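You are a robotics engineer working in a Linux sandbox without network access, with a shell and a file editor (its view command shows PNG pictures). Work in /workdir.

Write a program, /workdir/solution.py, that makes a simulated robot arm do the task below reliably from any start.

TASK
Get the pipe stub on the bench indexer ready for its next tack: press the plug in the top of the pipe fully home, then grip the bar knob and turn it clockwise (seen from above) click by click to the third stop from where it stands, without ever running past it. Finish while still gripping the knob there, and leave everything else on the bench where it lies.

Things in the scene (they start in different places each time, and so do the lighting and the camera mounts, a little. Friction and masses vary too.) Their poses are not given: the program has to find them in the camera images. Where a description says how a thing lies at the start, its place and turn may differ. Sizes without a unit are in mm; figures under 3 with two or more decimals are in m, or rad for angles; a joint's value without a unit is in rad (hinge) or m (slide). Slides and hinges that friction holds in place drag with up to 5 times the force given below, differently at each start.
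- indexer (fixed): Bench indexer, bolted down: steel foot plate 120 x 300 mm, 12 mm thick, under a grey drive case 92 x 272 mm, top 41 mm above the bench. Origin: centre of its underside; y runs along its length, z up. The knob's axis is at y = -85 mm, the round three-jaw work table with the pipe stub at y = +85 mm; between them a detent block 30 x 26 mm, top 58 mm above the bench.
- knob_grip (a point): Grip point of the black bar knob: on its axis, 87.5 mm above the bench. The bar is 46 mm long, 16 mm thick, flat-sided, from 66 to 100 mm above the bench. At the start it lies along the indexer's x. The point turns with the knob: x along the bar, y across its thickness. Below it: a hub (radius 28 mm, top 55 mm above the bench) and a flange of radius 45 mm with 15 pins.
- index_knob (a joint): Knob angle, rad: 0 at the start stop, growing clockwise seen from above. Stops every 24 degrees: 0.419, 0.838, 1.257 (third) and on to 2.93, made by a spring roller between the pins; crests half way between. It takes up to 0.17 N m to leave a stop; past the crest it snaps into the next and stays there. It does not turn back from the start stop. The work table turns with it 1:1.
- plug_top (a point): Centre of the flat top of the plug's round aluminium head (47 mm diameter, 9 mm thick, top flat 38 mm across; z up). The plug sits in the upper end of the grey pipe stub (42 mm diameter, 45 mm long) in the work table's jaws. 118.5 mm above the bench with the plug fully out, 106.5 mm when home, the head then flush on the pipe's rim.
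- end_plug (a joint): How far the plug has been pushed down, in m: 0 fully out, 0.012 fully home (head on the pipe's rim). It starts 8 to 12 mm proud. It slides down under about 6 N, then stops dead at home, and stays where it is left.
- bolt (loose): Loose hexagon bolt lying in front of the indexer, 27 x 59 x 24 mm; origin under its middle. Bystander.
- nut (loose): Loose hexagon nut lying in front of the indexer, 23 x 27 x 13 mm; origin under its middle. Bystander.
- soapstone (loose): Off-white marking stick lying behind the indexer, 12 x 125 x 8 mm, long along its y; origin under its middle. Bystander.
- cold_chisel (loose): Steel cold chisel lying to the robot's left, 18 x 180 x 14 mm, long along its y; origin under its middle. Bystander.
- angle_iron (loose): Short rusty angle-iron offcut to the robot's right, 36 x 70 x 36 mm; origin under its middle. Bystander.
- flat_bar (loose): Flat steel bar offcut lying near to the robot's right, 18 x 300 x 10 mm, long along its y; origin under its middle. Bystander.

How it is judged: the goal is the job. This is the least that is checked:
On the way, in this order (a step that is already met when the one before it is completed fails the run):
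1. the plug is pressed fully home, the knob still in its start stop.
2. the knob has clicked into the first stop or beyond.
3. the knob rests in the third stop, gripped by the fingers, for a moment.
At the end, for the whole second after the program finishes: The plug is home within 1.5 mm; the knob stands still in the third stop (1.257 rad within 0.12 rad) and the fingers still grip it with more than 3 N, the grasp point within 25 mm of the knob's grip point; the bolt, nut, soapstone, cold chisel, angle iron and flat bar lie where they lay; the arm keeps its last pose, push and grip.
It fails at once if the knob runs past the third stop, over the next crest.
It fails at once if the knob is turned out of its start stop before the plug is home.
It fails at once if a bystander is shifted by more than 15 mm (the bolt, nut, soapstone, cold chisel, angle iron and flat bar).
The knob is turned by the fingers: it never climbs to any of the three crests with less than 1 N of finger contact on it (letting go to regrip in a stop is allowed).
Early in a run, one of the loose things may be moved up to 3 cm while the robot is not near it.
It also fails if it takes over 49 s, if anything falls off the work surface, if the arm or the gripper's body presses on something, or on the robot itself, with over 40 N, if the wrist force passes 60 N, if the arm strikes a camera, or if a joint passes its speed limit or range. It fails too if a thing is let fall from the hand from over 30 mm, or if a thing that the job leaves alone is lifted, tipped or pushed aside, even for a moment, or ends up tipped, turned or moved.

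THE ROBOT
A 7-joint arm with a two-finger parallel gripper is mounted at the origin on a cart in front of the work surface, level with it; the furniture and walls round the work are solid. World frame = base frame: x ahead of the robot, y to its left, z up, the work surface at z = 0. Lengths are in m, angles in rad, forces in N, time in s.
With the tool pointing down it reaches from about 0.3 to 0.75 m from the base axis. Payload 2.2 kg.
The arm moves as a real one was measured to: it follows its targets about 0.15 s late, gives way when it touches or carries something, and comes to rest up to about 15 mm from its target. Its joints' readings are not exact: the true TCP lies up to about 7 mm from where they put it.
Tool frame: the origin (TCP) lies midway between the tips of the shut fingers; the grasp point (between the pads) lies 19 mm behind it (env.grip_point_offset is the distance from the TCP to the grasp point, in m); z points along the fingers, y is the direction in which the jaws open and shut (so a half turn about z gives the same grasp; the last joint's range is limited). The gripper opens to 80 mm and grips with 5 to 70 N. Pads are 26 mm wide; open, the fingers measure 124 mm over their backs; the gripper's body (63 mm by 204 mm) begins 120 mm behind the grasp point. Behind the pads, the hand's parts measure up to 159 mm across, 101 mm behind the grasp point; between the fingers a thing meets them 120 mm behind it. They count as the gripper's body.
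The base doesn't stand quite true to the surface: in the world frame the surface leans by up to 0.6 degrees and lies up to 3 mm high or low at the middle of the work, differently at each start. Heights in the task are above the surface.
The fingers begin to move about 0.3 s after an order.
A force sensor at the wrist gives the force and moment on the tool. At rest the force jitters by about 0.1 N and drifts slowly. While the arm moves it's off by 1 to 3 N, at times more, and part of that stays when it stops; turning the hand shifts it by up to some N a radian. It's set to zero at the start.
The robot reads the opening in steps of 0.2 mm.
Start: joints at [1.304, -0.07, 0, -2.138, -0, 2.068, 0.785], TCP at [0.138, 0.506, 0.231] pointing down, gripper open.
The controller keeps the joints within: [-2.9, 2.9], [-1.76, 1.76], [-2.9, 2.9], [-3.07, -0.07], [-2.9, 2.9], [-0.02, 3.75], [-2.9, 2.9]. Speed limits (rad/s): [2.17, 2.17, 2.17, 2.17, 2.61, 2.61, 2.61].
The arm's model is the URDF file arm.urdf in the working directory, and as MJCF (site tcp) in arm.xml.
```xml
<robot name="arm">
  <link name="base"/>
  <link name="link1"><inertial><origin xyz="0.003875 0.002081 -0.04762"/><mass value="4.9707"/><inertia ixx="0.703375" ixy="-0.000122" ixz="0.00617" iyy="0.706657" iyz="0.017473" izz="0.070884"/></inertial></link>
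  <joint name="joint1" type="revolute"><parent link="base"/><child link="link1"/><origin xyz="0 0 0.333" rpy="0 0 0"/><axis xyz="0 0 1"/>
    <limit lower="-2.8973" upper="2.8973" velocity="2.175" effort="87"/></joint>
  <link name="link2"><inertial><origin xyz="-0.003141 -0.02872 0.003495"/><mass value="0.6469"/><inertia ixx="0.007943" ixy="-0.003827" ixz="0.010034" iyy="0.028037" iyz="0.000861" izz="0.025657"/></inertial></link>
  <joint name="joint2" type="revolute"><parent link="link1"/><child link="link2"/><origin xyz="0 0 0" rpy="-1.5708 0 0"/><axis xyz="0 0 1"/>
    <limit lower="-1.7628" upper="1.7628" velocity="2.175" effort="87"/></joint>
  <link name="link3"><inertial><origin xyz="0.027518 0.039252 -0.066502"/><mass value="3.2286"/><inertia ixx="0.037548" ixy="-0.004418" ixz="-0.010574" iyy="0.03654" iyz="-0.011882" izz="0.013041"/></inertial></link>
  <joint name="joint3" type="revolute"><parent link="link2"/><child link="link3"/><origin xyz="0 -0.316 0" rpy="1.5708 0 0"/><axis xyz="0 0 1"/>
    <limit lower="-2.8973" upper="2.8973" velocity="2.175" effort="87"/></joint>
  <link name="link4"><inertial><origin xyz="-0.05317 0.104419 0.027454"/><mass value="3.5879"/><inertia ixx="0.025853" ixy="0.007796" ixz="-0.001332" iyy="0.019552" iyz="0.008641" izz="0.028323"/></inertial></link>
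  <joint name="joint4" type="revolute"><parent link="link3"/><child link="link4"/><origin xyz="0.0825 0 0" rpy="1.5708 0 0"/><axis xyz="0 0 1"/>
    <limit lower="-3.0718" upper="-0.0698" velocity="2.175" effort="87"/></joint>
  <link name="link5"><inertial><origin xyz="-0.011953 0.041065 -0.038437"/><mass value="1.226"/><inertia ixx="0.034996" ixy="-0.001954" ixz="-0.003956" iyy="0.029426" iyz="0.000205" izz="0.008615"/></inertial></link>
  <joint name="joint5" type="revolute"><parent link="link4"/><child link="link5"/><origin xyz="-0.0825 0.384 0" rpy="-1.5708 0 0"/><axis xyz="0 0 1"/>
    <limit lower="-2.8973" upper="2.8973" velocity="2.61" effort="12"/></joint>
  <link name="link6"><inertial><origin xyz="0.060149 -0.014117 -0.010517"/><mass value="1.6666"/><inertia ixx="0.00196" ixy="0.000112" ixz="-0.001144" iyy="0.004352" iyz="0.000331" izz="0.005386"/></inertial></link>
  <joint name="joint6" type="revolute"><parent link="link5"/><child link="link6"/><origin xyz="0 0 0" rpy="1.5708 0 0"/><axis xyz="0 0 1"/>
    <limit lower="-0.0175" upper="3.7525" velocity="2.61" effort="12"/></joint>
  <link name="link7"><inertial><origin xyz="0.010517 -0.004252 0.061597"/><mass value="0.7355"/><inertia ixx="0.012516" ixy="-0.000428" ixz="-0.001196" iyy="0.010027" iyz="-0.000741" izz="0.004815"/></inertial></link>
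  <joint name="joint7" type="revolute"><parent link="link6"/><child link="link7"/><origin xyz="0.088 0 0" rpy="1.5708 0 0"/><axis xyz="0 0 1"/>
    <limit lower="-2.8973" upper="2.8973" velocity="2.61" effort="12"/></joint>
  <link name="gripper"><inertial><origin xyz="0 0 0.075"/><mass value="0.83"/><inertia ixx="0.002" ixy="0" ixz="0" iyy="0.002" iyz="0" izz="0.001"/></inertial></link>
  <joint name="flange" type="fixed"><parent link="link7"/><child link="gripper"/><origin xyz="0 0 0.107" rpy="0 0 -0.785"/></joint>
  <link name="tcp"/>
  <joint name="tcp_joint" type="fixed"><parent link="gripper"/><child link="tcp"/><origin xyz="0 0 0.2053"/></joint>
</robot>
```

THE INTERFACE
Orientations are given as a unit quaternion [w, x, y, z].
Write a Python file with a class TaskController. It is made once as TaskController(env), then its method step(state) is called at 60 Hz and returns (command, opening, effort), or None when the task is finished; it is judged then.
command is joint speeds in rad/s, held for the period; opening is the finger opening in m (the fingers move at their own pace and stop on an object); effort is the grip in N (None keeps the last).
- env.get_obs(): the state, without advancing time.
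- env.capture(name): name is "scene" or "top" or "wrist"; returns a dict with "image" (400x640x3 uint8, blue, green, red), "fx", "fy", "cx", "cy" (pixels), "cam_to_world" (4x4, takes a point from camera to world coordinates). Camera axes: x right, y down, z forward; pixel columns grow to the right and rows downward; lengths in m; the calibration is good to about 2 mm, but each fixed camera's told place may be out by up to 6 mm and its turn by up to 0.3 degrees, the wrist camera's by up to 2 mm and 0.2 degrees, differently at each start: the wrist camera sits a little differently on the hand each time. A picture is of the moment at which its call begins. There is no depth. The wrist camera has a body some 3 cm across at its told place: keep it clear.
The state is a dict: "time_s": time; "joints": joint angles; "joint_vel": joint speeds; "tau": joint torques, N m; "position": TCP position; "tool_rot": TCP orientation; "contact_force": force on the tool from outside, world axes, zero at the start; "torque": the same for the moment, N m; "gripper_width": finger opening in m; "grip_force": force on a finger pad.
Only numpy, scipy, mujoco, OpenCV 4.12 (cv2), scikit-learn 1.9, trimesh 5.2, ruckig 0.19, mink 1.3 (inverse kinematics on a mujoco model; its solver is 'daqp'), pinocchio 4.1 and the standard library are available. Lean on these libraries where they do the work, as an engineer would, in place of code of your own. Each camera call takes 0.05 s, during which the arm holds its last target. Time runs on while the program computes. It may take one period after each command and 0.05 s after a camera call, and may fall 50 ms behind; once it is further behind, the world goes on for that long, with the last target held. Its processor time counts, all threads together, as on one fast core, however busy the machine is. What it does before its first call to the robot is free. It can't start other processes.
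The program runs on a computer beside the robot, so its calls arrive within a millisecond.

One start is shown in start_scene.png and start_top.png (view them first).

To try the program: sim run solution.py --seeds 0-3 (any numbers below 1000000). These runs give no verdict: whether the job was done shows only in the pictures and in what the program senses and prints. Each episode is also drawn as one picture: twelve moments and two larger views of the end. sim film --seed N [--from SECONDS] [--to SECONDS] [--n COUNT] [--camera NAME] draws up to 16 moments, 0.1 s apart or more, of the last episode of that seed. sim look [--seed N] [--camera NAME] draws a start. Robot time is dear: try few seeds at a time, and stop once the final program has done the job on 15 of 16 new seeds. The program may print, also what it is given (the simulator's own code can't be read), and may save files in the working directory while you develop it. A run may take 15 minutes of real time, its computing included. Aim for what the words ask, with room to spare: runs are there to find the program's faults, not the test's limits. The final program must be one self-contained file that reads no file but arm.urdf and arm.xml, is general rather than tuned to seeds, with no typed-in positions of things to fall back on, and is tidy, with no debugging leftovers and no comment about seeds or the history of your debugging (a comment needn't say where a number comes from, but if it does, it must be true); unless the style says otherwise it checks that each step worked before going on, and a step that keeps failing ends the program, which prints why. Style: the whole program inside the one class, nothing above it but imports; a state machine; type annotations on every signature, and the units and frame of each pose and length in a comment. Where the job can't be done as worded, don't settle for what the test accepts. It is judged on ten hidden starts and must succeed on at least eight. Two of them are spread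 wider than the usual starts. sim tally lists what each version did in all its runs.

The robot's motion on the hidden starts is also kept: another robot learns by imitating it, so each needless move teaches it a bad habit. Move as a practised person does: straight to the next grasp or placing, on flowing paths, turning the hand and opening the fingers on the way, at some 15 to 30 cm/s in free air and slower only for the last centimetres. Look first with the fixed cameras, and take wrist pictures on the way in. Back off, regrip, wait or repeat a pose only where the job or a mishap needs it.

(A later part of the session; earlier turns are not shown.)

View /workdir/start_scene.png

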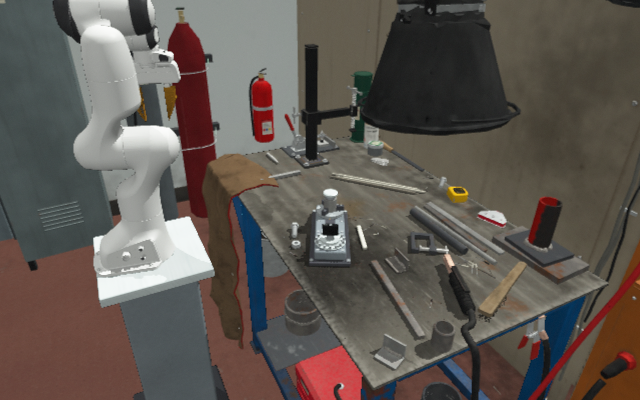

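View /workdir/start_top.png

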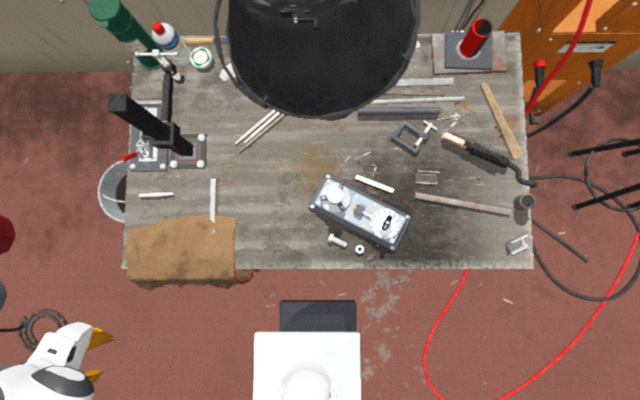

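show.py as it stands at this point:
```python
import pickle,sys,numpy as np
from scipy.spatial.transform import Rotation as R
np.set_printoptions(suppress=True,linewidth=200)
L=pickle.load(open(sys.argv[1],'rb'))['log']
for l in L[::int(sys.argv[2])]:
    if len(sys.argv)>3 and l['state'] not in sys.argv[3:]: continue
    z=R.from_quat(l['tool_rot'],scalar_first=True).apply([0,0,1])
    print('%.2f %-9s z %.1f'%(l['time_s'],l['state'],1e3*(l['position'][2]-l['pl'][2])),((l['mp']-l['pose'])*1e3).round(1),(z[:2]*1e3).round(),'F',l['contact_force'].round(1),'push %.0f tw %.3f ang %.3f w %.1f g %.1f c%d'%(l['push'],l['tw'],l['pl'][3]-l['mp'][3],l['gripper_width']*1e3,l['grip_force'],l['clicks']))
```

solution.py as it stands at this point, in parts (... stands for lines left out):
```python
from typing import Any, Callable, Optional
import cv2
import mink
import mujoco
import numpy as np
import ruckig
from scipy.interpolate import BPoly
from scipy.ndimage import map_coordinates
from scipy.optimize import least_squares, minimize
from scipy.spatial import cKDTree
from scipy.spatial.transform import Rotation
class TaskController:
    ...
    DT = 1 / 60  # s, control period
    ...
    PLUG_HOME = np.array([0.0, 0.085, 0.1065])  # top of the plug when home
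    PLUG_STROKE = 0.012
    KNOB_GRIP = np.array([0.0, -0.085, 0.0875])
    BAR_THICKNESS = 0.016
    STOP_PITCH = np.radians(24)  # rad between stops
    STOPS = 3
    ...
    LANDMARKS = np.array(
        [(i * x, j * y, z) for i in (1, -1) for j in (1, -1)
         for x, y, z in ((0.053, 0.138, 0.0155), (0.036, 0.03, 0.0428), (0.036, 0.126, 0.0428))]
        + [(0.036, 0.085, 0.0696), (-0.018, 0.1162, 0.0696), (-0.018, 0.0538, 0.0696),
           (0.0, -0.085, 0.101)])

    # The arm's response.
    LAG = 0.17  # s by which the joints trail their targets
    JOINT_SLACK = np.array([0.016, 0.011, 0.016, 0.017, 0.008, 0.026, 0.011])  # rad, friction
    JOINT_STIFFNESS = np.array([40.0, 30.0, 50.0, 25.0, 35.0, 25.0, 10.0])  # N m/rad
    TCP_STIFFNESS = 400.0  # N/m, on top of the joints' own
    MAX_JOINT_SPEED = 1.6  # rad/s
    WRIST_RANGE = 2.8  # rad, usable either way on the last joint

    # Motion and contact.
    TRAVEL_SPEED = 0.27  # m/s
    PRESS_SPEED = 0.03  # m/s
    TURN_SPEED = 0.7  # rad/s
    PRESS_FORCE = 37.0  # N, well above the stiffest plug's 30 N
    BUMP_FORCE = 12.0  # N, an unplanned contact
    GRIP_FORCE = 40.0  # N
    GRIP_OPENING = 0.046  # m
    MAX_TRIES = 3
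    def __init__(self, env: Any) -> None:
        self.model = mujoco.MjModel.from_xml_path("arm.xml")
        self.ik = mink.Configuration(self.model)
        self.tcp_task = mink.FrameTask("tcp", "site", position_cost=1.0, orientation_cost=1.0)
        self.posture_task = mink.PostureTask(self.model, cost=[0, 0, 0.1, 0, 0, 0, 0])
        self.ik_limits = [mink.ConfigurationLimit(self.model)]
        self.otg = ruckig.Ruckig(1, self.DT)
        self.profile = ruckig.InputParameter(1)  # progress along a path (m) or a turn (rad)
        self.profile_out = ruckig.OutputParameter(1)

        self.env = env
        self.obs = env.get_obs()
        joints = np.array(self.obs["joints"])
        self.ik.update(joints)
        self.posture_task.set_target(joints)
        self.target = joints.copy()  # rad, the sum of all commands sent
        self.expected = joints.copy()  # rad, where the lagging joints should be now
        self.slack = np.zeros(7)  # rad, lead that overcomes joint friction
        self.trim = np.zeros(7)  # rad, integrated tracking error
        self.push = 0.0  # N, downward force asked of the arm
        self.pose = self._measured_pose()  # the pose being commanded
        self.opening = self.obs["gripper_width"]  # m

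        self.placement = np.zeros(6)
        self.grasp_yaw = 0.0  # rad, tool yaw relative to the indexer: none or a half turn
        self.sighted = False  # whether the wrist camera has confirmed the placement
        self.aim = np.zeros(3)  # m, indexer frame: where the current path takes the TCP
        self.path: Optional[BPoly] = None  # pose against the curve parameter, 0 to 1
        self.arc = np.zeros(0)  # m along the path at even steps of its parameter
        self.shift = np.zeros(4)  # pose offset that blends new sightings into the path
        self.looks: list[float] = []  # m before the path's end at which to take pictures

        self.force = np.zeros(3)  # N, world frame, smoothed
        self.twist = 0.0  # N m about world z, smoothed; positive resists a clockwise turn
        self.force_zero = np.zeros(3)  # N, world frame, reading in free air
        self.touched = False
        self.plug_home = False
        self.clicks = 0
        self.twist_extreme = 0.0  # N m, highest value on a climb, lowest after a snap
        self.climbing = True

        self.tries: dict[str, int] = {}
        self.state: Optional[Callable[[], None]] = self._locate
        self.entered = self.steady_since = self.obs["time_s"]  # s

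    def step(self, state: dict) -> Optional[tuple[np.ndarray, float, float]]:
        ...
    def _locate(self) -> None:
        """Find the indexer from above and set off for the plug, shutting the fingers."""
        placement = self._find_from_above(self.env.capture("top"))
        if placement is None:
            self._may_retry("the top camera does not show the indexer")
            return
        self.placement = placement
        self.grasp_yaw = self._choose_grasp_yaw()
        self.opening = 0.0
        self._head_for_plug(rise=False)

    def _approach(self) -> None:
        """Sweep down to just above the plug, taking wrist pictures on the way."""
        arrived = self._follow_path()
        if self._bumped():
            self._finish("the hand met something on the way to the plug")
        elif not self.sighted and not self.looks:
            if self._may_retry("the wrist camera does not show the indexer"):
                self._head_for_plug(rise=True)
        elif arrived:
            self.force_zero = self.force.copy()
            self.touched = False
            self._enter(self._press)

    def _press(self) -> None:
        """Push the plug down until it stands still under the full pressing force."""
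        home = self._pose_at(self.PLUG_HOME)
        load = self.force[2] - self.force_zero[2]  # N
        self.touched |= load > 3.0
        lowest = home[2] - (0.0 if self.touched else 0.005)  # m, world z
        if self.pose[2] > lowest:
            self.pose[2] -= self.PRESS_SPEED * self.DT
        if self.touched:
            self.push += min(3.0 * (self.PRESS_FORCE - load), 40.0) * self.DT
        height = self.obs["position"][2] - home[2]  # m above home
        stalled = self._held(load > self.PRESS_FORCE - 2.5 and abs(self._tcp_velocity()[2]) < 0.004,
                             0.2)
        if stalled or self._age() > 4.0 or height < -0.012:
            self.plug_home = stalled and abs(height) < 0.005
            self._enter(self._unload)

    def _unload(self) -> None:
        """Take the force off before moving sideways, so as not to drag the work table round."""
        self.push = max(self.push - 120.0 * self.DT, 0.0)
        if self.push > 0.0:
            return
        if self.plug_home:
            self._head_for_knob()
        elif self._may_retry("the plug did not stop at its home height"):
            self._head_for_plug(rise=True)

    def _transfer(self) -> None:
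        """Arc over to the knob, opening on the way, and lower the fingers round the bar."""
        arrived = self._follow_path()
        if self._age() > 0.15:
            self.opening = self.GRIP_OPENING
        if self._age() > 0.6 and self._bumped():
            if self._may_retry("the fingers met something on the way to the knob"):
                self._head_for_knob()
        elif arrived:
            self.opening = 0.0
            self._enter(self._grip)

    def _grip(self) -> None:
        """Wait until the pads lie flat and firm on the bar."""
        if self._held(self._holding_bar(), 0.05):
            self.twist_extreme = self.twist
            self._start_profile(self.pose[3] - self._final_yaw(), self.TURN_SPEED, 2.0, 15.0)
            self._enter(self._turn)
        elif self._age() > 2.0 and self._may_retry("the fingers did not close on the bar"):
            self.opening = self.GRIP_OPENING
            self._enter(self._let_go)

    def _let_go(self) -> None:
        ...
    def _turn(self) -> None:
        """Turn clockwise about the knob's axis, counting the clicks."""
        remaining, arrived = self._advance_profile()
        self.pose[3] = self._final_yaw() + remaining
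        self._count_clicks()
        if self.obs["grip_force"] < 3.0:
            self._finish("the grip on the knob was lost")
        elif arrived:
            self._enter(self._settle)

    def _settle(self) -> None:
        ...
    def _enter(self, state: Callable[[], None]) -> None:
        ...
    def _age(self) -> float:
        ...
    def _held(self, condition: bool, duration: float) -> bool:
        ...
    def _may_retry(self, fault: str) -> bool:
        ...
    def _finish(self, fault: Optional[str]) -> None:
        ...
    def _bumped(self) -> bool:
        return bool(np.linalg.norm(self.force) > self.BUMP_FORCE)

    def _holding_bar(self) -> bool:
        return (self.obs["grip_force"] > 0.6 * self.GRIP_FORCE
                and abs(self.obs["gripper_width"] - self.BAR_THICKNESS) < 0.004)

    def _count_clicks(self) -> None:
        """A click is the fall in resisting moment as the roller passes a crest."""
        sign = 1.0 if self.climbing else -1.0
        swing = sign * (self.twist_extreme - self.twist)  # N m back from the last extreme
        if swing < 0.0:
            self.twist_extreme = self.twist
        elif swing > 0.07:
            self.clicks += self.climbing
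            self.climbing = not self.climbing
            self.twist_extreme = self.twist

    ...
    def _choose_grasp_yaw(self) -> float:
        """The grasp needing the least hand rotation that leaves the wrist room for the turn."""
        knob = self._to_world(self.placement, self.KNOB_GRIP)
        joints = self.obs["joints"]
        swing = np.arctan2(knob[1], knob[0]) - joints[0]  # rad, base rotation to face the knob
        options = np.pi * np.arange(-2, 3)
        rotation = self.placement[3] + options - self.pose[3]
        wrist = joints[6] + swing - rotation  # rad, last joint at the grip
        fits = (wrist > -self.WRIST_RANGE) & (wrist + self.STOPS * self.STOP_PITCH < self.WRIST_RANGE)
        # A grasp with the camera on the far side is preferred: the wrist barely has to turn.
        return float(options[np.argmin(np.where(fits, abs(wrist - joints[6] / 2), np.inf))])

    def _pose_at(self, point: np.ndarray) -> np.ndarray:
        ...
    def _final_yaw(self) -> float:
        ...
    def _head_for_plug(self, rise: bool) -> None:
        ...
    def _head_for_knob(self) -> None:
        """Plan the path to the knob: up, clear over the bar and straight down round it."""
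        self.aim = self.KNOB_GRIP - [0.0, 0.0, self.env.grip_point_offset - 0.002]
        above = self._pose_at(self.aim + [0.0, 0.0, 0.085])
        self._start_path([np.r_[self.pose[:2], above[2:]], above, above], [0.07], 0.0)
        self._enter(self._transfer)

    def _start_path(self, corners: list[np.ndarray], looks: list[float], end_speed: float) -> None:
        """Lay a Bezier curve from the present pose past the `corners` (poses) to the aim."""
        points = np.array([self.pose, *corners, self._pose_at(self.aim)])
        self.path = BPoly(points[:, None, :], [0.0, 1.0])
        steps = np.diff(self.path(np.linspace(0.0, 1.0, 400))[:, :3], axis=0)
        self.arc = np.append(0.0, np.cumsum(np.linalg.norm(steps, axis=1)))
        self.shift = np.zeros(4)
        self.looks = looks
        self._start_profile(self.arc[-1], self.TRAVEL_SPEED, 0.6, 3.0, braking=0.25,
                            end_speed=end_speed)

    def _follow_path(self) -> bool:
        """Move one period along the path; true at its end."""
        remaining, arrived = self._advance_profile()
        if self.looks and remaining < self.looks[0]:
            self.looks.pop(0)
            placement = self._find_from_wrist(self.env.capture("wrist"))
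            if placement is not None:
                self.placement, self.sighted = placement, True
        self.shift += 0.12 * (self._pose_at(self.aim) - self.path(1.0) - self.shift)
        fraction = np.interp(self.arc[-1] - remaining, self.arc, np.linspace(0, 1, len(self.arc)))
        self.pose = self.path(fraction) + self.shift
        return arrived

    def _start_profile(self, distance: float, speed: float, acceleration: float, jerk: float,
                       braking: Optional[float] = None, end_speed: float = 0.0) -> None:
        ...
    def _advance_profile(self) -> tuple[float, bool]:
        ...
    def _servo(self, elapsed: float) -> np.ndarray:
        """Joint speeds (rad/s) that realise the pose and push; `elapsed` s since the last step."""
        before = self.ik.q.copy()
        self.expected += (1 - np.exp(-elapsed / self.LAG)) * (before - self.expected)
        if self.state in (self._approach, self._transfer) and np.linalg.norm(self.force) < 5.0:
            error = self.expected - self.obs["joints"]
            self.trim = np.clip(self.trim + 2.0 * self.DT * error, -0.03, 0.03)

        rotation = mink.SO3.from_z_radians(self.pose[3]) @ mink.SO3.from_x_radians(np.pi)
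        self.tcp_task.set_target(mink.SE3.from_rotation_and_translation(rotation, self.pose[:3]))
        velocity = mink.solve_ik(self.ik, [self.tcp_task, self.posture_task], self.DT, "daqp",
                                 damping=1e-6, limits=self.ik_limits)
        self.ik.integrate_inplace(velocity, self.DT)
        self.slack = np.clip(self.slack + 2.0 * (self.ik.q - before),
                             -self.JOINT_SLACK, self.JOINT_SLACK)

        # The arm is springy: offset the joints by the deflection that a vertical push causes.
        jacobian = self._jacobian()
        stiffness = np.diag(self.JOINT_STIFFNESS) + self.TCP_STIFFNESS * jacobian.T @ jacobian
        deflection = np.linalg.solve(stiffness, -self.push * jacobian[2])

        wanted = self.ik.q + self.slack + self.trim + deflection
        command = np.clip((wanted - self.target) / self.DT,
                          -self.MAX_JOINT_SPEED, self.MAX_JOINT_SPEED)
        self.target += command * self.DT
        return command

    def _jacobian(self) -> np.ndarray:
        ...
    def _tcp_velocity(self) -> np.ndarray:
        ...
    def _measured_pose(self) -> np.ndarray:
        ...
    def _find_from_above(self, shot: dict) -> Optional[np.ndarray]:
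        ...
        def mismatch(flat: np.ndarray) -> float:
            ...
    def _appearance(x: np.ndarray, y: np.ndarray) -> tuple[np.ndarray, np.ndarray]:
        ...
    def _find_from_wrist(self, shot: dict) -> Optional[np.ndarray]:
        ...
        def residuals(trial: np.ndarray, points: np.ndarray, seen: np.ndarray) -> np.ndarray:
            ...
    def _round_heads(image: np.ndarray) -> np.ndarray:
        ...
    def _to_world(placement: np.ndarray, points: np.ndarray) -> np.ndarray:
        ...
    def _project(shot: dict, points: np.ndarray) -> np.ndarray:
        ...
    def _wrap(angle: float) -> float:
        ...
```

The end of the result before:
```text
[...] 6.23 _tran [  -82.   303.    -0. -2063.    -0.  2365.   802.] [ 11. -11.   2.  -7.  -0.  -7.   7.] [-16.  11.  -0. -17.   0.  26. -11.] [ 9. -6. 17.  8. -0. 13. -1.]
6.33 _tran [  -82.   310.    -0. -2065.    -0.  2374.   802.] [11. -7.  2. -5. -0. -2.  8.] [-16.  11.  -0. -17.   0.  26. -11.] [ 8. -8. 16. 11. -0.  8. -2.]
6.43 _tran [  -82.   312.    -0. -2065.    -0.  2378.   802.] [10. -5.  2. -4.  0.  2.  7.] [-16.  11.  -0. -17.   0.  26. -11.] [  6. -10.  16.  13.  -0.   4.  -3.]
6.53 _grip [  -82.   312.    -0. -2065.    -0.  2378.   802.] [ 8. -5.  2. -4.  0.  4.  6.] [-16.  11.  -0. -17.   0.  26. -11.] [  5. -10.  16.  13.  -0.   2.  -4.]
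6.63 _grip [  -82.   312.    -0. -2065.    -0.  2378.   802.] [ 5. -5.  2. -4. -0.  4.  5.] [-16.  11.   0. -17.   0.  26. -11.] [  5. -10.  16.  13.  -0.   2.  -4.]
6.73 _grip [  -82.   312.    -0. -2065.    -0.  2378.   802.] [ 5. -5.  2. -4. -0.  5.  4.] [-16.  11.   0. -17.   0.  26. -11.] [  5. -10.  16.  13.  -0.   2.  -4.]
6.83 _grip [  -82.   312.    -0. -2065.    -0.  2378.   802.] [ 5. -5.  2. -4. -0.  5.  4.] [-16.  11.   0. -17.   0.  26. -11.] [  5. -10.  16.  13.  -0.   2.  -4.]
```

```bash
cd /workdir; python - <<'E'
s=open('solution.py').read()
def rep(a,b):
    global s
    assert s.count(a)==1,a
    s=s.replace(a,b)
rep("TCP_STIFFNESS = 400.0","TCP_STIFFNESS = 750.0")
rep("LAG = 0.17","LAG = 0.18")
rep("""        if self.state in (self._approach, self._transfer) and np.linalg.norm(self.force) < 5.0:
            error = self.expected - self.obs["joints"]
            self.trim = np.clip(self.trim + 2.0 * self.DT * error, -0.03, 0.03)
""","""        if not self.touched:
            # Correct the tracking in free air only, and integrate mostly when moving slowly.
            self.error += 0.4 * (self.expected - self.obs["joints"] - self.error)
            gain = 4.0 / (1.0 + (np.linalg.norm(self._tcp_velocity()) / 0.08) ** 2)  # 1/s
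            self.trim = np.clip(self.trim + gain * self.DT * self.error, -0.04, 0.04)
""")
rep("self.ik.q + self.slack + self.trim + deflection","self.ik.q + self.slack + 0.6 * self.error + self.trim + deflection")
rep("""        self.trim = np""" + """.zeros(7)  # rad, integrated tracking error
""","""        self.error = np.zeros(7)  # rad, smoothed tracking error
        self.trim = np.zeros(7)  # rad, integrated tracking error
""")
rep("""            self.force_zero = self.force.copy()
            self.touched = False
""","""            self.force_zero = self.force.copy()
""")
rep("        self.touched = False\n        self.plug_home","        self.touched = False  # whether the fingers are on the plug or the knob\n        self.plug_home")
rep("""        self.looks = looks
""","""        self.looks = looks
        self.touched = False
""")
rep("min(3.0 * (self.PRESS_FORCE - load), 40.0)","min(4.0 * (self.PRESS_FORCE - load), 45.0)")
rep("abs(height) < 0.005","-0.01 < height < 0.003")
rep("height < -0.012","height < -0.014")
rep("""        self.push = max(self.push - 120.0 * self.DT, 0.0)
        if self.push > 0.0:
            return
""","""        self.push = max(self.push - 180.0 * self.DT, 0.0)
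        self.pose[2] += self.PRESS_SPEED * self.DT
        if self.push > 0.0 or (self.force[2] - self.force_zero[2] > 8.0 and self._age() < 1.0):
            return
""")
rep("""        arrived = self._follow_path()
        if self._age() > 0.15:
            self.opening = self.GRIP_OPENING
""","""        remaining, arrived = self._follow_path()
        # The fingers answer late, so they are told to close just before the path ends.
        self.opening = self.GRIP_OPENING if remaining > 0.004 else 0.0
""")
rep("""            self.opening = 0.0
            self._enter(self._grip)""","""            self.force_zero = self.force.copy()
            self._enter(self._grip)""")
rep("        arrived = self._follow_path()","        _, arrived = self._follow_path()")
rep('''def _follow_path(self) -> bool:
        """Move one period along the path; true at its end."""''','''def _follow_path(self) -> tuple[float, bool]:
        """Move one period along the path: the distance left (m), and whether it has ended."""''')
rep("        return arrived\n","        return remaining, arrived\n")
rep("""        if self._held(self._holding_bar(), 0.05):
""","""        self.touched |= self.obs["gripper_width"] < self.BAR_THICKNESS + 0.01
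        if self._held(self._holding_bar(), 0.05):
""")
rep("""+ remaining
        self._count_clicks()
""","""+ remaining
        self._give_way()
        self._count_clicks()
""")
rep('''    def _count_clicks(self) -> None:
        """A click is the fall in resisting moment as the roller passes a crest."""''','''    def _give_way(self) -> None:
        """Yield to forces from the knob, so that the hand turns about the knob's own axis."""
        load = self.force - self.force_zero  # N, world frame
        self.pose[:3] += 0.003 * (load - np.clip(load, -2.5, 2.5)) * self.DT

    def _count_clicks(self) -> None:
        """Each click is one rise and fall of the moment with which the knob resists."""''')
rep("self.climbing = True","self.climbing = False")
rep("swing > 0.07","swing > 0.08")
rep("self.aim + [0.0, 0.0, 0.085]","self.aim + [0.0, 0.0, 0.08]")
rep("""        # A grasp with the camera on the far side is preferred: the wrist barely has to turn.
""","")
rep("abs(wrist - joints[6] / 2)","abs(wrist - joints[6])")
rep("needing the least hand rotation that leaves the wrist room for the turn","needing the least wrist motion that leaves the wrist room for the turn")
open('solution.py','w').write(s)
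E
cat solution.py tail.txt > dev.py; sim run dev.py --seeds 20;sim run dev.py --seeds 40; python show.py data/r004.pk 5
```

```text
seed 20: ran (11.6 s)
  peaks (forces smoothed over 0.04 s; joint_speed as a share of its limit): {'wrist_N': 36.91, 'joint_speed': 0.28}
  printed:
    0.0 _approach plug  F [0. 0. 0.] w 0.0804 0
    look 2.18 [ 11.6  11.1   7.6  16.9 -20.3   1.1] 9 0.017
    look 2.7 [-1.4 -3.5 -2.4 -2.4  4.5 -6.6] 13 0.008
    3.32 _press plug [-2.6 -1.7 23.4] F [ 1.6 -1.7 -0. ] w 0.0005 0
    4.87 _unload plug [-6.3 -0.9 -4. ] F [-3.1 -1.2 36.7] w 0.0005 0
    5.13 _transfer plug  F [-1.9 -0.7  5.9] w 0.0005 0
    look 6.12 [-3.1 -2.1 -0.7  1.4 -0.8 -2.8] 11 0.012
    6.97 _grip plug  F [ 0.2 -0.8  0.3] w 0.046 0
    7.47 _turn plug  F [ 0.7 -0.3  0.6] w 0.0139 0
    9.75 _settle plug  F [-2.8 -0.7 -3.9] w 0.014 3
    Done: plug home, knob held in the third stop.
    10.25 None plug  F [-2.7 -0.5 -3.3] w 0.014 3
    data/r004.pk [ 0.597  0.036  0.005 -0.099 -0.017 -0.008]
seed 20 drawn, picture: /workdir/pics/film_5_20.png
1 run
seed 40: ran (11.62 s)
  peaks (forces smoothed over 0.04 s; joint_speed as a share of its limit): {'wrist_N': 37.08, 'joint_speed': 0.29}
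  printed:
    0.0 _approach plug  F [0. 0. 0.] w 0.0804 0
    look 2.33 [17.9  7.8  3.4 13.  -7.6  0.1] 9 0.016
    look 2.85 [-1.4 -1.7 -1.6  1.6  4.4 -4.4] 11 0.011
    3.45 _press plug [-3.  -0.9 24.2] F [-0.8 -1.9  0. ] w 0.0005 0
    4.87 _unload plug [-5.2  1.2 -0.1] F [-3.4  1.  36.6] w 0.0005 0
    5.13 _transfer plug  F [-2.7  0.5  5.9] w 0.0005 0
    look 6.12 [-4.2 -0.6  0.5  6.4 -6.7  1.7] 9 0.012
    6.97 _grip plug  F [-0.6 -0.3 -0.2] w 0.046 0
    7.47 _turn plug  F [-0.5  0.3  2.1] w 0.0139 0
    9.75 _settle plug  F [-3.4  2.2 -2.7] w 0.014 3
    Done: plug home, knob held in the third stop.
    10.27 None plug  F [-3.5  2.3 -2.6] w 0.014 3
    data/r005.pk [ 0.536 -0.024  0.002 -0.697 -0.01  -0.003]
seed 40 drawn, picture: /workdir/pics/film_6_40.png
1 run
0.00 _approach z 230.9 [0. 0. 0. 0.] [-0. -1.] F [0. 0. 0.] push 0 tw 0.000 ang -1.419 w 80.4 g 0.0 c0
0.13 _approach z 230.9 [-0.2  0.2 -0.   0.6] [-0. -1.] F [-0.  -0.2 -0.2] push 0 tw -0.001 ang -1.419 w 80.4 g 0.0 c0
0.22 _approach z 230.9 [-1.7  1.5  0.   5.4] [-0. -1.] F [-0.   0.  -0.1] push 0 tw 0.002 ang -1.419 w 80.4 g 0.0 c0
0.30 _approach z 230.7 [-5.4  4.7 -0.2 17.1] [-0. -1.] F [-0.5  0.6  1.1] push 0 tw 0.006 ang -1.418 w 80.4 g 0.0 c0
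0.38 _approach z 229.4 [-8.5  8.5 -1.6 30.4] [-1. -4.] F [-1.6  1.7  1. ] push 0 tw 0.018 ang -1.409 w 79.4 g 0.0 c0
0.47 _approach z 226.9 [-10.4  11.8  -4.   43.1] [-3. -9.] F [-0.4  1.1 -1.1] push 0 tw 0.011 ang -1.389 w 72.8 g 0.0 c0
0.55 _approach z 226.0 [-14.3  16.7  -5.   60.8] [ -4. -11.] F [-1.   0.8 -1.4] push 0 tw 0.007 ang -1.365 w 64.7 g 0.0 c0
0.63 _approach z 227.4 [-20.4  22.7  -3.5  80.5] [ -4. -10.] F [-1.5 -0.4  0.1] push 0 tw 0.006 ang -1.336 w 56.4 g 0.0 c0
0.72 _approach z 229.9 [-25.7  27.1  -0.8  95.3] [-4. -7.] F [-0.9  1.5  1.5] push 0 tw 0.013 ang -1.298 w 48.2 g 0.0 c0
0.80 _approach z 231.5 [-27.9  27.8   1.  102. ] [-4. -5.] F [-1.7 -0.7 -0.2] push 0 tw 0.016 ang -1.252 w 39.9 g 0.0 c0
0.88 _approach z 231.6 [-27.4  25.8   1.5 103.5] [-5. -6.] F [-1.7 -1.   1.5] push 0 tw 0.003 ang -1.200 w 31.4 g 0.0 c0
0.97 _approach z 230.5 [-26.6  24.5   0.9 104.2] [-6. -5.] F [-0.2 -0.3  1.5] push 0 tw -0.003 ang -1.148 w 23.2 g 0.0 c0
1.05 _approach z 229.2 [-27.4  25.1   0.2 106.2] [-5. -4.] F [2.2 0.7 0.3] push 0 tw 0.005 ang -1.098 w 14.9 g 0.0 c0
1.13 _approach z 228.3 [-29.3  26.9   0.1 108.7] [-5. -3.] F [ 1.2  0.5 -0.2] push 0 tw 0.000 ang -1.047 w 6.6 g 0.0 c0
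1.22 _approach z 227.9 [-30.8  28.2   0.5 110.2] [-5. -2.] F [-2.8  2.2  1. ] push 0 tw 0.008 ang -0.996 w 1.2 g 0.0 c0
1.30 _approach z 227.7 [-30.9  28.1   1.3 110.3] [-5. -1.] F [-0.   1.1  0. ] push 0 tw 0.007 ang -0.943 w 0.5 g 0.0 c0
1.38 _approach z 226.6 [-30.6  26.8   1.5 109.8] [-5. -1.] F [ 1.5 -1.   0.2] push 0 tw 0.010 ang -0.890 w 0.5 g 0.0 c0
1.47 _approach z 224.7 [-31.2  25.1   1.  109.6] [-5. -1.] F [1.1 0.2 1.9] push 0 tw 0.004 ang -0.837 w 0.5 g 0.0 c0
1.55 _approach z 223.6 [-31.7  25.4   1.5 110. ] [-2.  2.] F [-0.2 -0.5 -1.7] push 0 tw 0.007 ang -0.785 w 0.5 g 0.0 c0
1.63 _approach z 225.9 [-29.8  28.7   5.5 110.9] [10. 12.] F [ 0.2 -2.  -2.1] push 0 tw 0.008 ang -0.733 w 0.5 g 0.0 c0
1.72 _approach z 229.4 [-28.   31.   11.1 111.5] [19. 18.] F [-0.3  0.7  0.9] push 0 tw 0.006 ang -0.681 w 0.5 g 0.0 c0
1.80 _approach z 228.7 [-28.4  30.2  12.8 111.5] [19. 17.] F [ 1.3  2.8 -0.4] push 0 tw 0.016 ang -0.629 w 0.5 g 0.0 c0
1.88 _approach z 223.8 [-30.1  28.1  10.6 111.2] [14. 12.] F [1.5 2.1 0.4] push 0 tw 0.011 ang -0.576 w 0.5 g 0.0 c0
1.97 _approach z 218.2 [-30.7  27.1   8.1 110.9] [12.  9.] F [ 0.2  0.5 -0. ] push 0 tw 0.013 ang -0.524 w 0.5 g 0.0 c0
2.05 _approach z 214.6 [-30.1  27.6   8.1 111.1] [14.  9.] F [1.6 0.6 0.4] push 0 tw 0.003 ang -0.472 w 0.5 g 0.0 c0
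2.13 _approach z 213.0 [-29.5  28.3  10.6 111.3] [16.  9.] F [ 2.3 -0.2  0.4] push 0 tw 0.005 ang -0.420 w 0.5 g 0.0 c0
2.27 _approach z 201.9 [-22.6  15.6   9.5  74.7] [18.  8.] F [ 3.5 -0.8  2.3] push 0 tw 0.006 ang -0.320 w 0.5 g 0.0 c0
2.35 _approach z 197.7 [-28.2  13.1   8.2  78.8] [15.  6.] F [-0.2 -1.8  0.3] push 0 tw -0.002 ang -0.282 w 0.5 g 0.0 c0
2.43 _approach z 194.3 [-32.3  16.9   9.3  86.1] [13.  4.] F [-0.4  1.2 -0.2] push 0 tw 0.014 ang -0.248 w 0.5 g 0.0 c0
2.52 _approach z 191.9 [-31.3  21.3  12.6  86.6] [15.  4.] F [-0.2  1.2 -0.3] push 0 tw 0.024 ang -0.211 w 0.5 g 0.0 c0
2.60 _approach z 188.6 [-26.2  20.9  15.8  79.3] [17.  4.] F [0.5 0.  1.1] push 0 tw 0.021 ang -0.171 w 0.5 g 0.0 c0
2.68 _approach z 182.8 [-20.1  15.7  17.1  67.8] [16.  3.] F [ 0.7 -0.   1.7] push 0 tw 0.019 ang -0.131 w 0.5 g 0.0 c0
2.82 _approach z 172.5 [-8.9  6.1 13.3 40.4] [10.  0.] F [ 2.2 -0.1  1.2] push 0 tw -0.002 ang -0.081 w 0.5 g 0.0 c0
2.90 _approach z 165.7 [-8.9  8.6 15.  39.7] [ 7. -0.] F [ 2.5 -0.   0.8] push 0 tw 0.006 ang -0.063 w 0.5 g 0.0 c0
2.98 _approach z 160.3 [-9.1 11.9 17.6 34.9] [6. 0.] F [1.2 0.1 1.2] push 0 tw 0.022 ang -0.046 w 0.5 g 0.0 c0
3.07 _approach z 154.6 [-7.8 11.2 18.8 25.4] [7. 0.] F [ 1.2 -0.1  1.4] push 0 tw 0.021 ang -0.030 w 0.5 g 0.0 c0
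3.15 _approach z 147.1 [-5.2  6.1 16.9 14.3] [6. 0.] F [1.8 0.3 0.6] push 0 tw 0.016 ang -0.016 w 0.5 g 0.0 c0
3.23 _approach z 138.1 [-2.9  0.4 11.9  4.8] [ 3. -1.] F [ 0.4 -1.8  0.4] push 0 tw 0.016 ang -0.005 w 0.5 g 0.0 c0
3.32 _press    z 129.4 [-2.3 -1.9  5.4  0.6] [-2. -2.] F [ 1.7 -1.9 -0.2] push 0 tw 0.013 ang -0.001 w 0.5 g 0.0 c0
3.40 _press    z 123.3 [-3.   0.3  1.8  0.6] [-7. -1.] F [ 0.9 -1.1 -0.5] push 0 tw 0.017 ang -0.001 w 0.5 g 0.0 c0
3.48 _press    z 121.1 [-3.8  3.6  2.   1.5] [-9. -0.] F [ 1.   0.3 -0.4] push 0 tw 0.019 ang -0.001 w 0.5 g 0.0 c0
3.57 _press    z 121.0 [-3.8  4.2  4.5  1.2] [-9.  0.] F [ 0.8 -0.4  0.2] push 0 tw 0.021 ang -0.001 w 0.5 g 0.0 c0
3.65 _press    z 120.2 [-4.1  2.7  6.2 -1.1] [-10.  -0.] F [ 1.2 -0.2  0.7] push 0 tw 0.023 ang 0.001 w 0.5 g 0.0 c0
3.73 _press    z 117.1 [-5.   0.4  5.6 -4.5] [-12.  -0.] F [ 1.7 -0.3  1. ] push 0 tw 0.020 ang 0.004 w 0.5 g 0.0 c0
3.82 _press    z 112.1 [-5.8 -1.   3.1 -6.5] [-13.  -1.] F [ 0.3 -0.5  7.1] push 1 tw 0.011 ang 0.006 w 0.5 g 4.3 c0
3.90 _press    z 110.6 [-5.6 -0.9  4.1 -6.4] [-12.  -0.] F [-1.9 -0.4  7.4] push 4 tw 0.004 ang 0.006 w 0.5 g 3.7 c0
3.98 _press    z 110.1 [-5.7 -1.   4.5 -6.4] [-12.  -0.] F [-0.5 -0.1  8.8] push 8 tw 0.005 ang 0.006 w 0.5 g 4.0 c0
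4.07 _press    z 107.4 [-5.8 -1.   1.9 -6.5] [-12.  -0.] F [0.7 0.2 9.3] push 12 tw 0.016 ang 0.006 w 0.5 g 4.3 c0
4.15 _press    z 103.0 [-5.7 -0.9 -2.6 -6.5] [-12.  -0.] F [-2.6 -1.8 24.7] push 16 tw 0.028 ang 0.006 w 0.5 g 14.3 c0
4.23 _press    z 103.1 [-5.5 -0.9 -2.4 -6.5] [-11.  -0.] F [-3.5 -1.5 20.8] push 20 tw 0.031 ang 0.006 w 0.5 g 10.9 c0
4.32 _press    z 103.0 [-5.6 -0.9 -2.5 -6.5] [-12.  -0.] F [-3.2 -1.1 22.4] push 23 tw 0.029 ang 0.006 w 0.5 g 11.3 c0
4.40 _press    z 102.8 [-5.8 -1.  -2.7 -6.5] [-12.  -0.] F [-2.5 -1.  25.4] push 27 tw 0.031 ang 0.006 w 0.5 g 12.5 c0
4.48 _press    z 102.5 [-5.9 -1.  -3.  -6.5] [-12.  -0.] F [-3.  -0.7 29.1] push 30 tw 0.025 ang 0.006 w 0.5 g 14.4 c0
4.57 _press    z 102.3 [-6.  -1.  -3.2 -6.5] [-13.  -0.] F [-2.9 -0.9 32.3] push 33 tw 0.025 ang 0.006 w 0.5 g 16.1 c0
4.65 _press    z 102.2 [-6.  -1.  -3.4 -6.5] [-13.  -1.] F [-3.3 -1.1 34.6] push 34 tw 0.024 ang 0.006 w 0.5 g 17.2 c0
4.73 _press    z 102.1 [-6.1 -1.  -3.5 -6.5] [-13.  -1.] F [-3.  -1.  35.9] push 35 tw 0.025 ang 0.006 w 0.5 g 17.9 c0
4.82 _press    z 102.0 [-6.1 -1.  -3.5 -6.5] [-13.  -1.] F [-2.9 -1.1 36.7] push 35 tw 0.038 ang 0.006 w 0.5 g 18.2 c0
4.90 _unload   z 102.0 [-6.1 -1.  -4.5 -6.5] [-13.  -1.] F [-3.2 -1.3 36.8] push 29 tw 0.027 ang 0.006 w 0.5 g 18.3 c0
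4.98 _unload   z 102.2 [-5.9 -1.  -6.9 -6.5] [-13.  -1.] F [-4.  -1.1 35.2] push 14 tw 0.028 ang 0.006 w 0.5 g 17.7 c0
5.07 _unload   z 103.5 [-5.1 -0.8 -8.  -6.5] [-11.  -0.] F [-6.  -1.7 17. ] push 0 tw 0.029 ang 0.006 w 0.5 g 8.4 c0
5.15 _transfer z 105.6 [-3.9 -0.6 -7.9 -6.4] [-7.  1.] F [ 1.2 -0.3 -1. ] push 0 tw 0.018 ang 0.006 w 0.5 g 0.0 c0
5.23 _transfer z 111.2 [ 0.7  0.3 -2.9 -6.5] [4. 3.] F [0.5 0.4 1.1] push 0 tw 0.020 ang 0.006 w 0.5 g 0.0 c0
5.32 _transfer z 118.4 [ 4.9  1.6  1.8 -6.5] [16.  5.] F [ 2.  -1.8  1.8] push 0 tw 0.022 ang 0.006 w 0.5 g 0.0 c0
5.40 _transfer z 121.7 [ 3.8  4.4 -0.2 -6.5] [13.  5.] F [ 0.8 -0.9  0.8] push 0 tw 0.020 ang 0.007 w 0.5 g 0.0 c0
5.48 _transfer z 121.6 [ 0.3 11.7 -6.6 -6.5] [0. 2.] F [-0.2 -0.8  0.3] push 0 tw 0.020 ang 0.006 w 1.5 g 0.0 c0
5.57 _transfer z 121.4 [ -1.2  22.6 -12.5  -3.6] [-10.  -1.] F [0.4 1.3 0.1] push 0 tw 0.023 ang 0.004 w 8.1 g 0.0 c0
5.65 _transfer z 122.6 [ -1.1  31.9 -15.9  -0.2] [-17.  -4.] F [-0.   1.2  0. ] push 0 tw 0.024 ang 0.000 w 16.2 g 0.0 c0
5.73 _transfer z 126.9 [  1.   35.8 -15.2  -1.1] [-19.  -5.] F [-0.7  1.4  0.5] push 0 tw 0.025 ang 0.001 w 24.5 g 0.0 c0
5.82 _transfer z 134.0 [  3.3  35.  -10.   -4.4] [-15.  -5.] F [ 2.   0.4 -0.9] push 0 tw 0.024 ang 0.004 w 32.8 g 0.0 c0
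5.90 _transfer z 140.7 [ 3.3 32.6 -3.6 -6.8] [-13.  -4.] F [ 0.5 -1.3  1.8] push 0 tw 0.028 ang 0.007 w 41.1 g 0.0 c0
5.98 _transfer z 143.8 [ 1.2 31.3  1.1 -6.9] [-13.  -3.] F [-0.4 -1.5  2.3] push 0 tw 0.017 ang 0.007 w 45.1 g 0.0 c0
6.07 _transfer z 143.2 [-2.  31.4  4.5 -5.3] [-18.  -3.] F [ 0.4 -1.7  0.6] push 0 tw 0.018 ang 0.005 w 45.8 g 0.0 c0
6.20 _transfer z 140.0 [-0.4 21.3  8.3 -3.4] [-12.  -2.] F [ 1.4 -1.5  1.4] push 0 tw 0.023 ang 0.004 w 46.0 g 0.0 c0
6.28 _transfer z 136.3 [ 2.1 17.5 15.8 -3.7] [-2. -3.] F [0.8 0.3 2. ] push 0 tw 0.018 ang 0.004 w 46.0 g 0.0 c0
6.37 _transfer z 127.6 [-1.4 12.6 18.9 -2.6] [-8. -2.] F [-0.2  0.4  2.5] push 0 tw 0.021 ang 0.003 w 46.0 g 0.0 c0
6.45 _transfer z 113.5 [-6.   7.9 15.3 -1.4] [-16.  -2.] F [ 0.2 -2.4  0.7] push 0 tw 0.014 ang 0.002 w 46.0 g 0.0 c0
6.53 _transfer z 99.4 [-7.1  5.1 10.  -0.1] [-18.  -1.] F [ 0.6 -1.1 -2.4] push 0 tw 0.016 ang 0.000 w 46.0 g 0.0 c0
6.62 _transfer z 89.2 [-5.1  4.2  6.8  0.9] [-14.  -1.] F [ 0.4  0.2 -1.2] push 0 tw 0.021 ang -0.001 w 46.0 g 0.0 c0
6.70 _transfer z 83.4 [-2.9  4.2  6.3  1.7] [-10.  -1.] F [ 0.2  0.7 -0.3] push 0 tw 0.027 ang -0.002 w 46.0 g 0.0 c0
6.78 _transfer z 80.3 [-2.   3.8  6.9  1.8] [-8. -1.] F [ 0.9  0.4 -0.4] push 0 tw 0.017 ang -0.002 w 46.0 g 0.0 c0
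6.87 _transfer z 78.5 [-1.9  2.8  6.8  1.3] [-7. -1.] F [ 0.6 -0.3  0.5] push 0 tw 0.018 ang -0.001 w 46.0 g 0.0 c0
6.95 _transfer z 76.5 [-2.1  1.4  5.2  0.6] [-5. -1.] F [ 0.  -0.9  0.5] push 0 tw 0.018 ang -0.001 w 46.0 g 0.0 c0
7.03 _grip     z 74.5 [-2.1  0.5  3.2  0.2] [-4. -1.] F [ 0.2 -0.6  0.7] push 0 tw 0.022 ang -0.000 w 46.0 g 0.0 c0
7.12 _grip     z 73.3 [-1.5  0.6  2.   0.3] [-2. -0.] F [ 1. -1. -0.] push 0 tw 0.022 ang -0.000 w 42.6 g 0.0 c0
7.20 _grip     z 72.8 [-1.   1.2  1.5  1.3] [-1. -0.] F [ 1.4 -0.3  0.1] push 0 tw 0.019 ang -0.001 w 35.2 g 0.0 c0
7.28 _grip     z 72.9 [-0.6  1.5  1.6  1.8] [0. 0.] F [ 0.7 -0.1  0.3] push 0 tw 0.017 ang -0.002 w 27.0 g 0.0 c0
7.37 _grip     z 72.9 [-0.6  1.3  1.6  1.4] [0. 0.] F [ 0.8 -0.2 -0. ] push 0 tw 0.023 ang -0.001 w 18.8 g 0.0 c0
7.45 _grip     z 72.8 [-0.6  0.6  1.5  0.8] [ 0. -0.] F [ 0.7 -0.1  0.6] push 0 tw 0.010 ang -0.001 w 13.9 g 40.0 c0
7.53 _turn     z 72.9 [-0.6  0.6  1.6  1.5] [0. 0.] F [ 0.6 -0.5  0.6] push 0 tw 0.012 ang -0.001 w 13.9 g 40.0 c0
7.62 _turn     z 72.8 [-0.6  0.6  1.5  9.1] [0. 0.] F [0.6 0.1 0.2] push 0 tw 0.017 ang -0.001 w 13.9 g 40.0 c0
7.70 _turn     z 72.8 [-0.6  0.6  1.5 30. ] [0. 0.] F [0.6 0.4 0.3] push 0 tw 0.020 ang -0.001 w 13.9 g 40.0 c0
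7.78 _turn     z 72.8 [-0.6  0.6  1.5 60.8] [0. 0.] F [0.1 1.1 0.6] push 0 tw 0.100 ang 0.003 w 13.9 g 40.0 c0
7.87 _turn     z 72.9 [-0.6  0.6  1.6 96.4] [0. 0.] F [0.5 1.2 0.2] push 0 tw 0.221 ang 0.016 w 14.0 g 40.0 c0
7.95 _turn     z 72.9 [ -0.6   0.5   1.6 126.3] [0. 0.] F [0.2 0.7 0.3] push 0 tw 0.213 ang 0.043 w 13.9 g 40.0 c0
8.03 _turn     z 72.8 [ -0.6   0.5   1.5 143.8] [0. 0.] F [0.5 0.7 0.7] push 0 tw 0.175 ang 0.084 w 13.9 g 40.0 c0
8.12 _turn     z 72.9 [ -0.6   0.5   1.6 151.5] [0. 0.] F [-0.1  0.3  1. ] push 0 tw 0.132 ang 0.134 w 13.9 g 40.0 c1
8.20 _turn     z 72.9 [ -0.6   0.4   1.6 154.5] [0. 0.] F [0.9 0.3 0.5] push 0 tw 0.093 ang 0.190 w 13.9 g 40.0 c1
8.28 _turn     z 72.9 [ -0.6   0.4   1.6 155. ] [0. 0.] F [0.1 0.  1.7] push 0 tw 0.050 ang 0.247 w 13.9 g 40.0 c1
8.37 _turn     z 72.8 [ -0.7   0.3   1.5 154.4] [0. 0.] F [0.3 0.5 1.4] push 0 tw 0.022 ang 0.306 w 13.9 g 40.0 c1
8.45 _turn     z 72.8 [ -0.7   0.3   1.5 153.3] [0. 0.] F [-0.2 -0.3  1.2] push 0 tw -0.018 ang 0.366 w 13.9 g 40.0 c1
8.53 _turn     z 72.8 [ -0.7   0.2   1.6 151.9] [0. 0.] F [-2.3 -0.1  0.3] push 0 tw 0.040 ang 0.426 w 13.9 g 40.0 c1
8.62 _turn     z 72.8 [ -0.7   0.1   1.5 156.6] [0. 0.] F [-1.5 -0.6  0.8] push 0 tw 0.186 ang 0.479 w 13.9 g 40.0 c1
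8.70 _turn     z 72.8 [ -0.7   0.1   1.6 158. ] [0. 0.] F [-1.9 -0.7  1.2] push 0 tw 0.159 ang 0.536 w 13.9 g 40.0 c1
8.78 _turn     z 72.8 [ -0.7   0.1   1.5 157.8] [0. 0.] F [-2.8 -0.7  1.6] push 0 tw 0.116 ang 0.595 w 13.9 g 40.0 c1
8.87 _turn     z 72.8 [ -0.5   0.    1.5 156.8] [0. 0.] F [-3.2 -0.4  3.1] push 0 tw 0.074 ang 0.654 w 13.9 g 40.0 c2
8.95 _turn     z 72.8 [ -0.2  -0.    1.4 155.5] [0. 0.] F [-3.8 -0.2  3.2] push 0 tw 0.040 ang 0.714 w 13.9 g 40.0 c2
9.03 _turn     z 72.8 [  0.2  -0.1   1.3 154. ] [0. 0.] F [-3.8  0.2  3.1] push 0 tw 0.001 ang 0.774 w 14.0 g 40.0 c2
9.12 _turn     z 72.8 [  0.5  -0.1   1.2 152.3] [0. 0.] F [-3.9 -1.1  3.5] push 0 tw -0.057 ang 0.833 w 14.0 g 40.0 c2
9.20 _turn     z 72.8 [  1.2  -0.2   1.  156.3] [0. 0.] F [-4.4  0.6  4.3] push 0 tw 0.191 ang 0.888 w 14.0 g 40.0 c2
9.28 _turn     z 72.9 [  1.9  -0.2   1.1 158.1] [0. 0.] F [-4.6  0.1  1.4] push 0 tw 0.175 ang 0.944 w 14.0 g 40.0 c2
9.37 _turn     z 73.0 [  2.4  -0.2   1.1 155.2] [0. 0.] F [-4.5 -0.3 -0. ] push 0 tw 0.140 ang 1.003 w 14.0 g 40.0 c2
9.45 _turn     z 73.0 [  3.   -0.2   1.2 141.4] [0. 0.] F [-3.8 -0.2 -2.7] push 0 tw 0.078 ang 1.062 w 14.0 g 40.0 c3
9.53 _turn     z 73.1 [  3.3  -0.3   1.4 116.3] [0. 0.] F [-3.  -1.8 -4.1] push 0 tw 0.036 ang 1.118 w 14.0 g 40.0 c3
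9.62 _turn     z 73.1 [ 3.5 -0.3  2.  85.3] [0. 0.] F [-3.1 -0.8 -5.1] push 0 tw -0.011 ang 1.166 w 14.0 g 40.0 c3
9.70 _turn     z 73.1 [ 3.7 -0.3  2.5 53.1] [0. 0.] F [-3.2 -0.8 -3.8] push 0 tw -0.041 ang 1.203 w 14.0 g 40.0 c3
9.78 _settle   z 73.0 [ 3.7 -0.3  2.8 28.6] [0. 0.] F [-3.5 -0.7 -3.5] push 0 tw -0.070 ang 1.228 w 14.0 g 40.0 c3
9.87 _settle   z 73.0 [ 3.7 -0.3  2.7 15. ] [0. 0.] F [-2.5 -0.8 -3.6] push 0 tw -0.088 ang 1.242 w 14.0 g 40.0 c3
9.95 _settle   z 73.1 [ 3.7 -0.3  2.8  8.3] [0. 0.] F [-2.5 -0.6 -3.4] push 0 tw -0.097 ang 1.248 w 14.0 g 40.1 c3
10.03 _settle   z 73.0 [ 3.7 -0.3  2.7  5.4] [0. 0.] F [-2.5 -0.3 -3.4] push 0 tw -0.062 ang 1.251 w 14.0 g 40.1 c3
10.12 _settle   z 73.0 [ 3.7 -0.3  2.7  5. ] [0. 0.] F [-2.6 -0.5 -3.3] push 0 tw -0.031 ang 1.252 w 14.0 g 40.0 c3
10.20 _settle   z 73.0 [ 3.7 -0.3  2.8  4.8] [0. 0.] F [-2.6 -0.4 -3.4] push 0 tw -0.037 ang 1.252 w 14.0 g 40.0 c3
```

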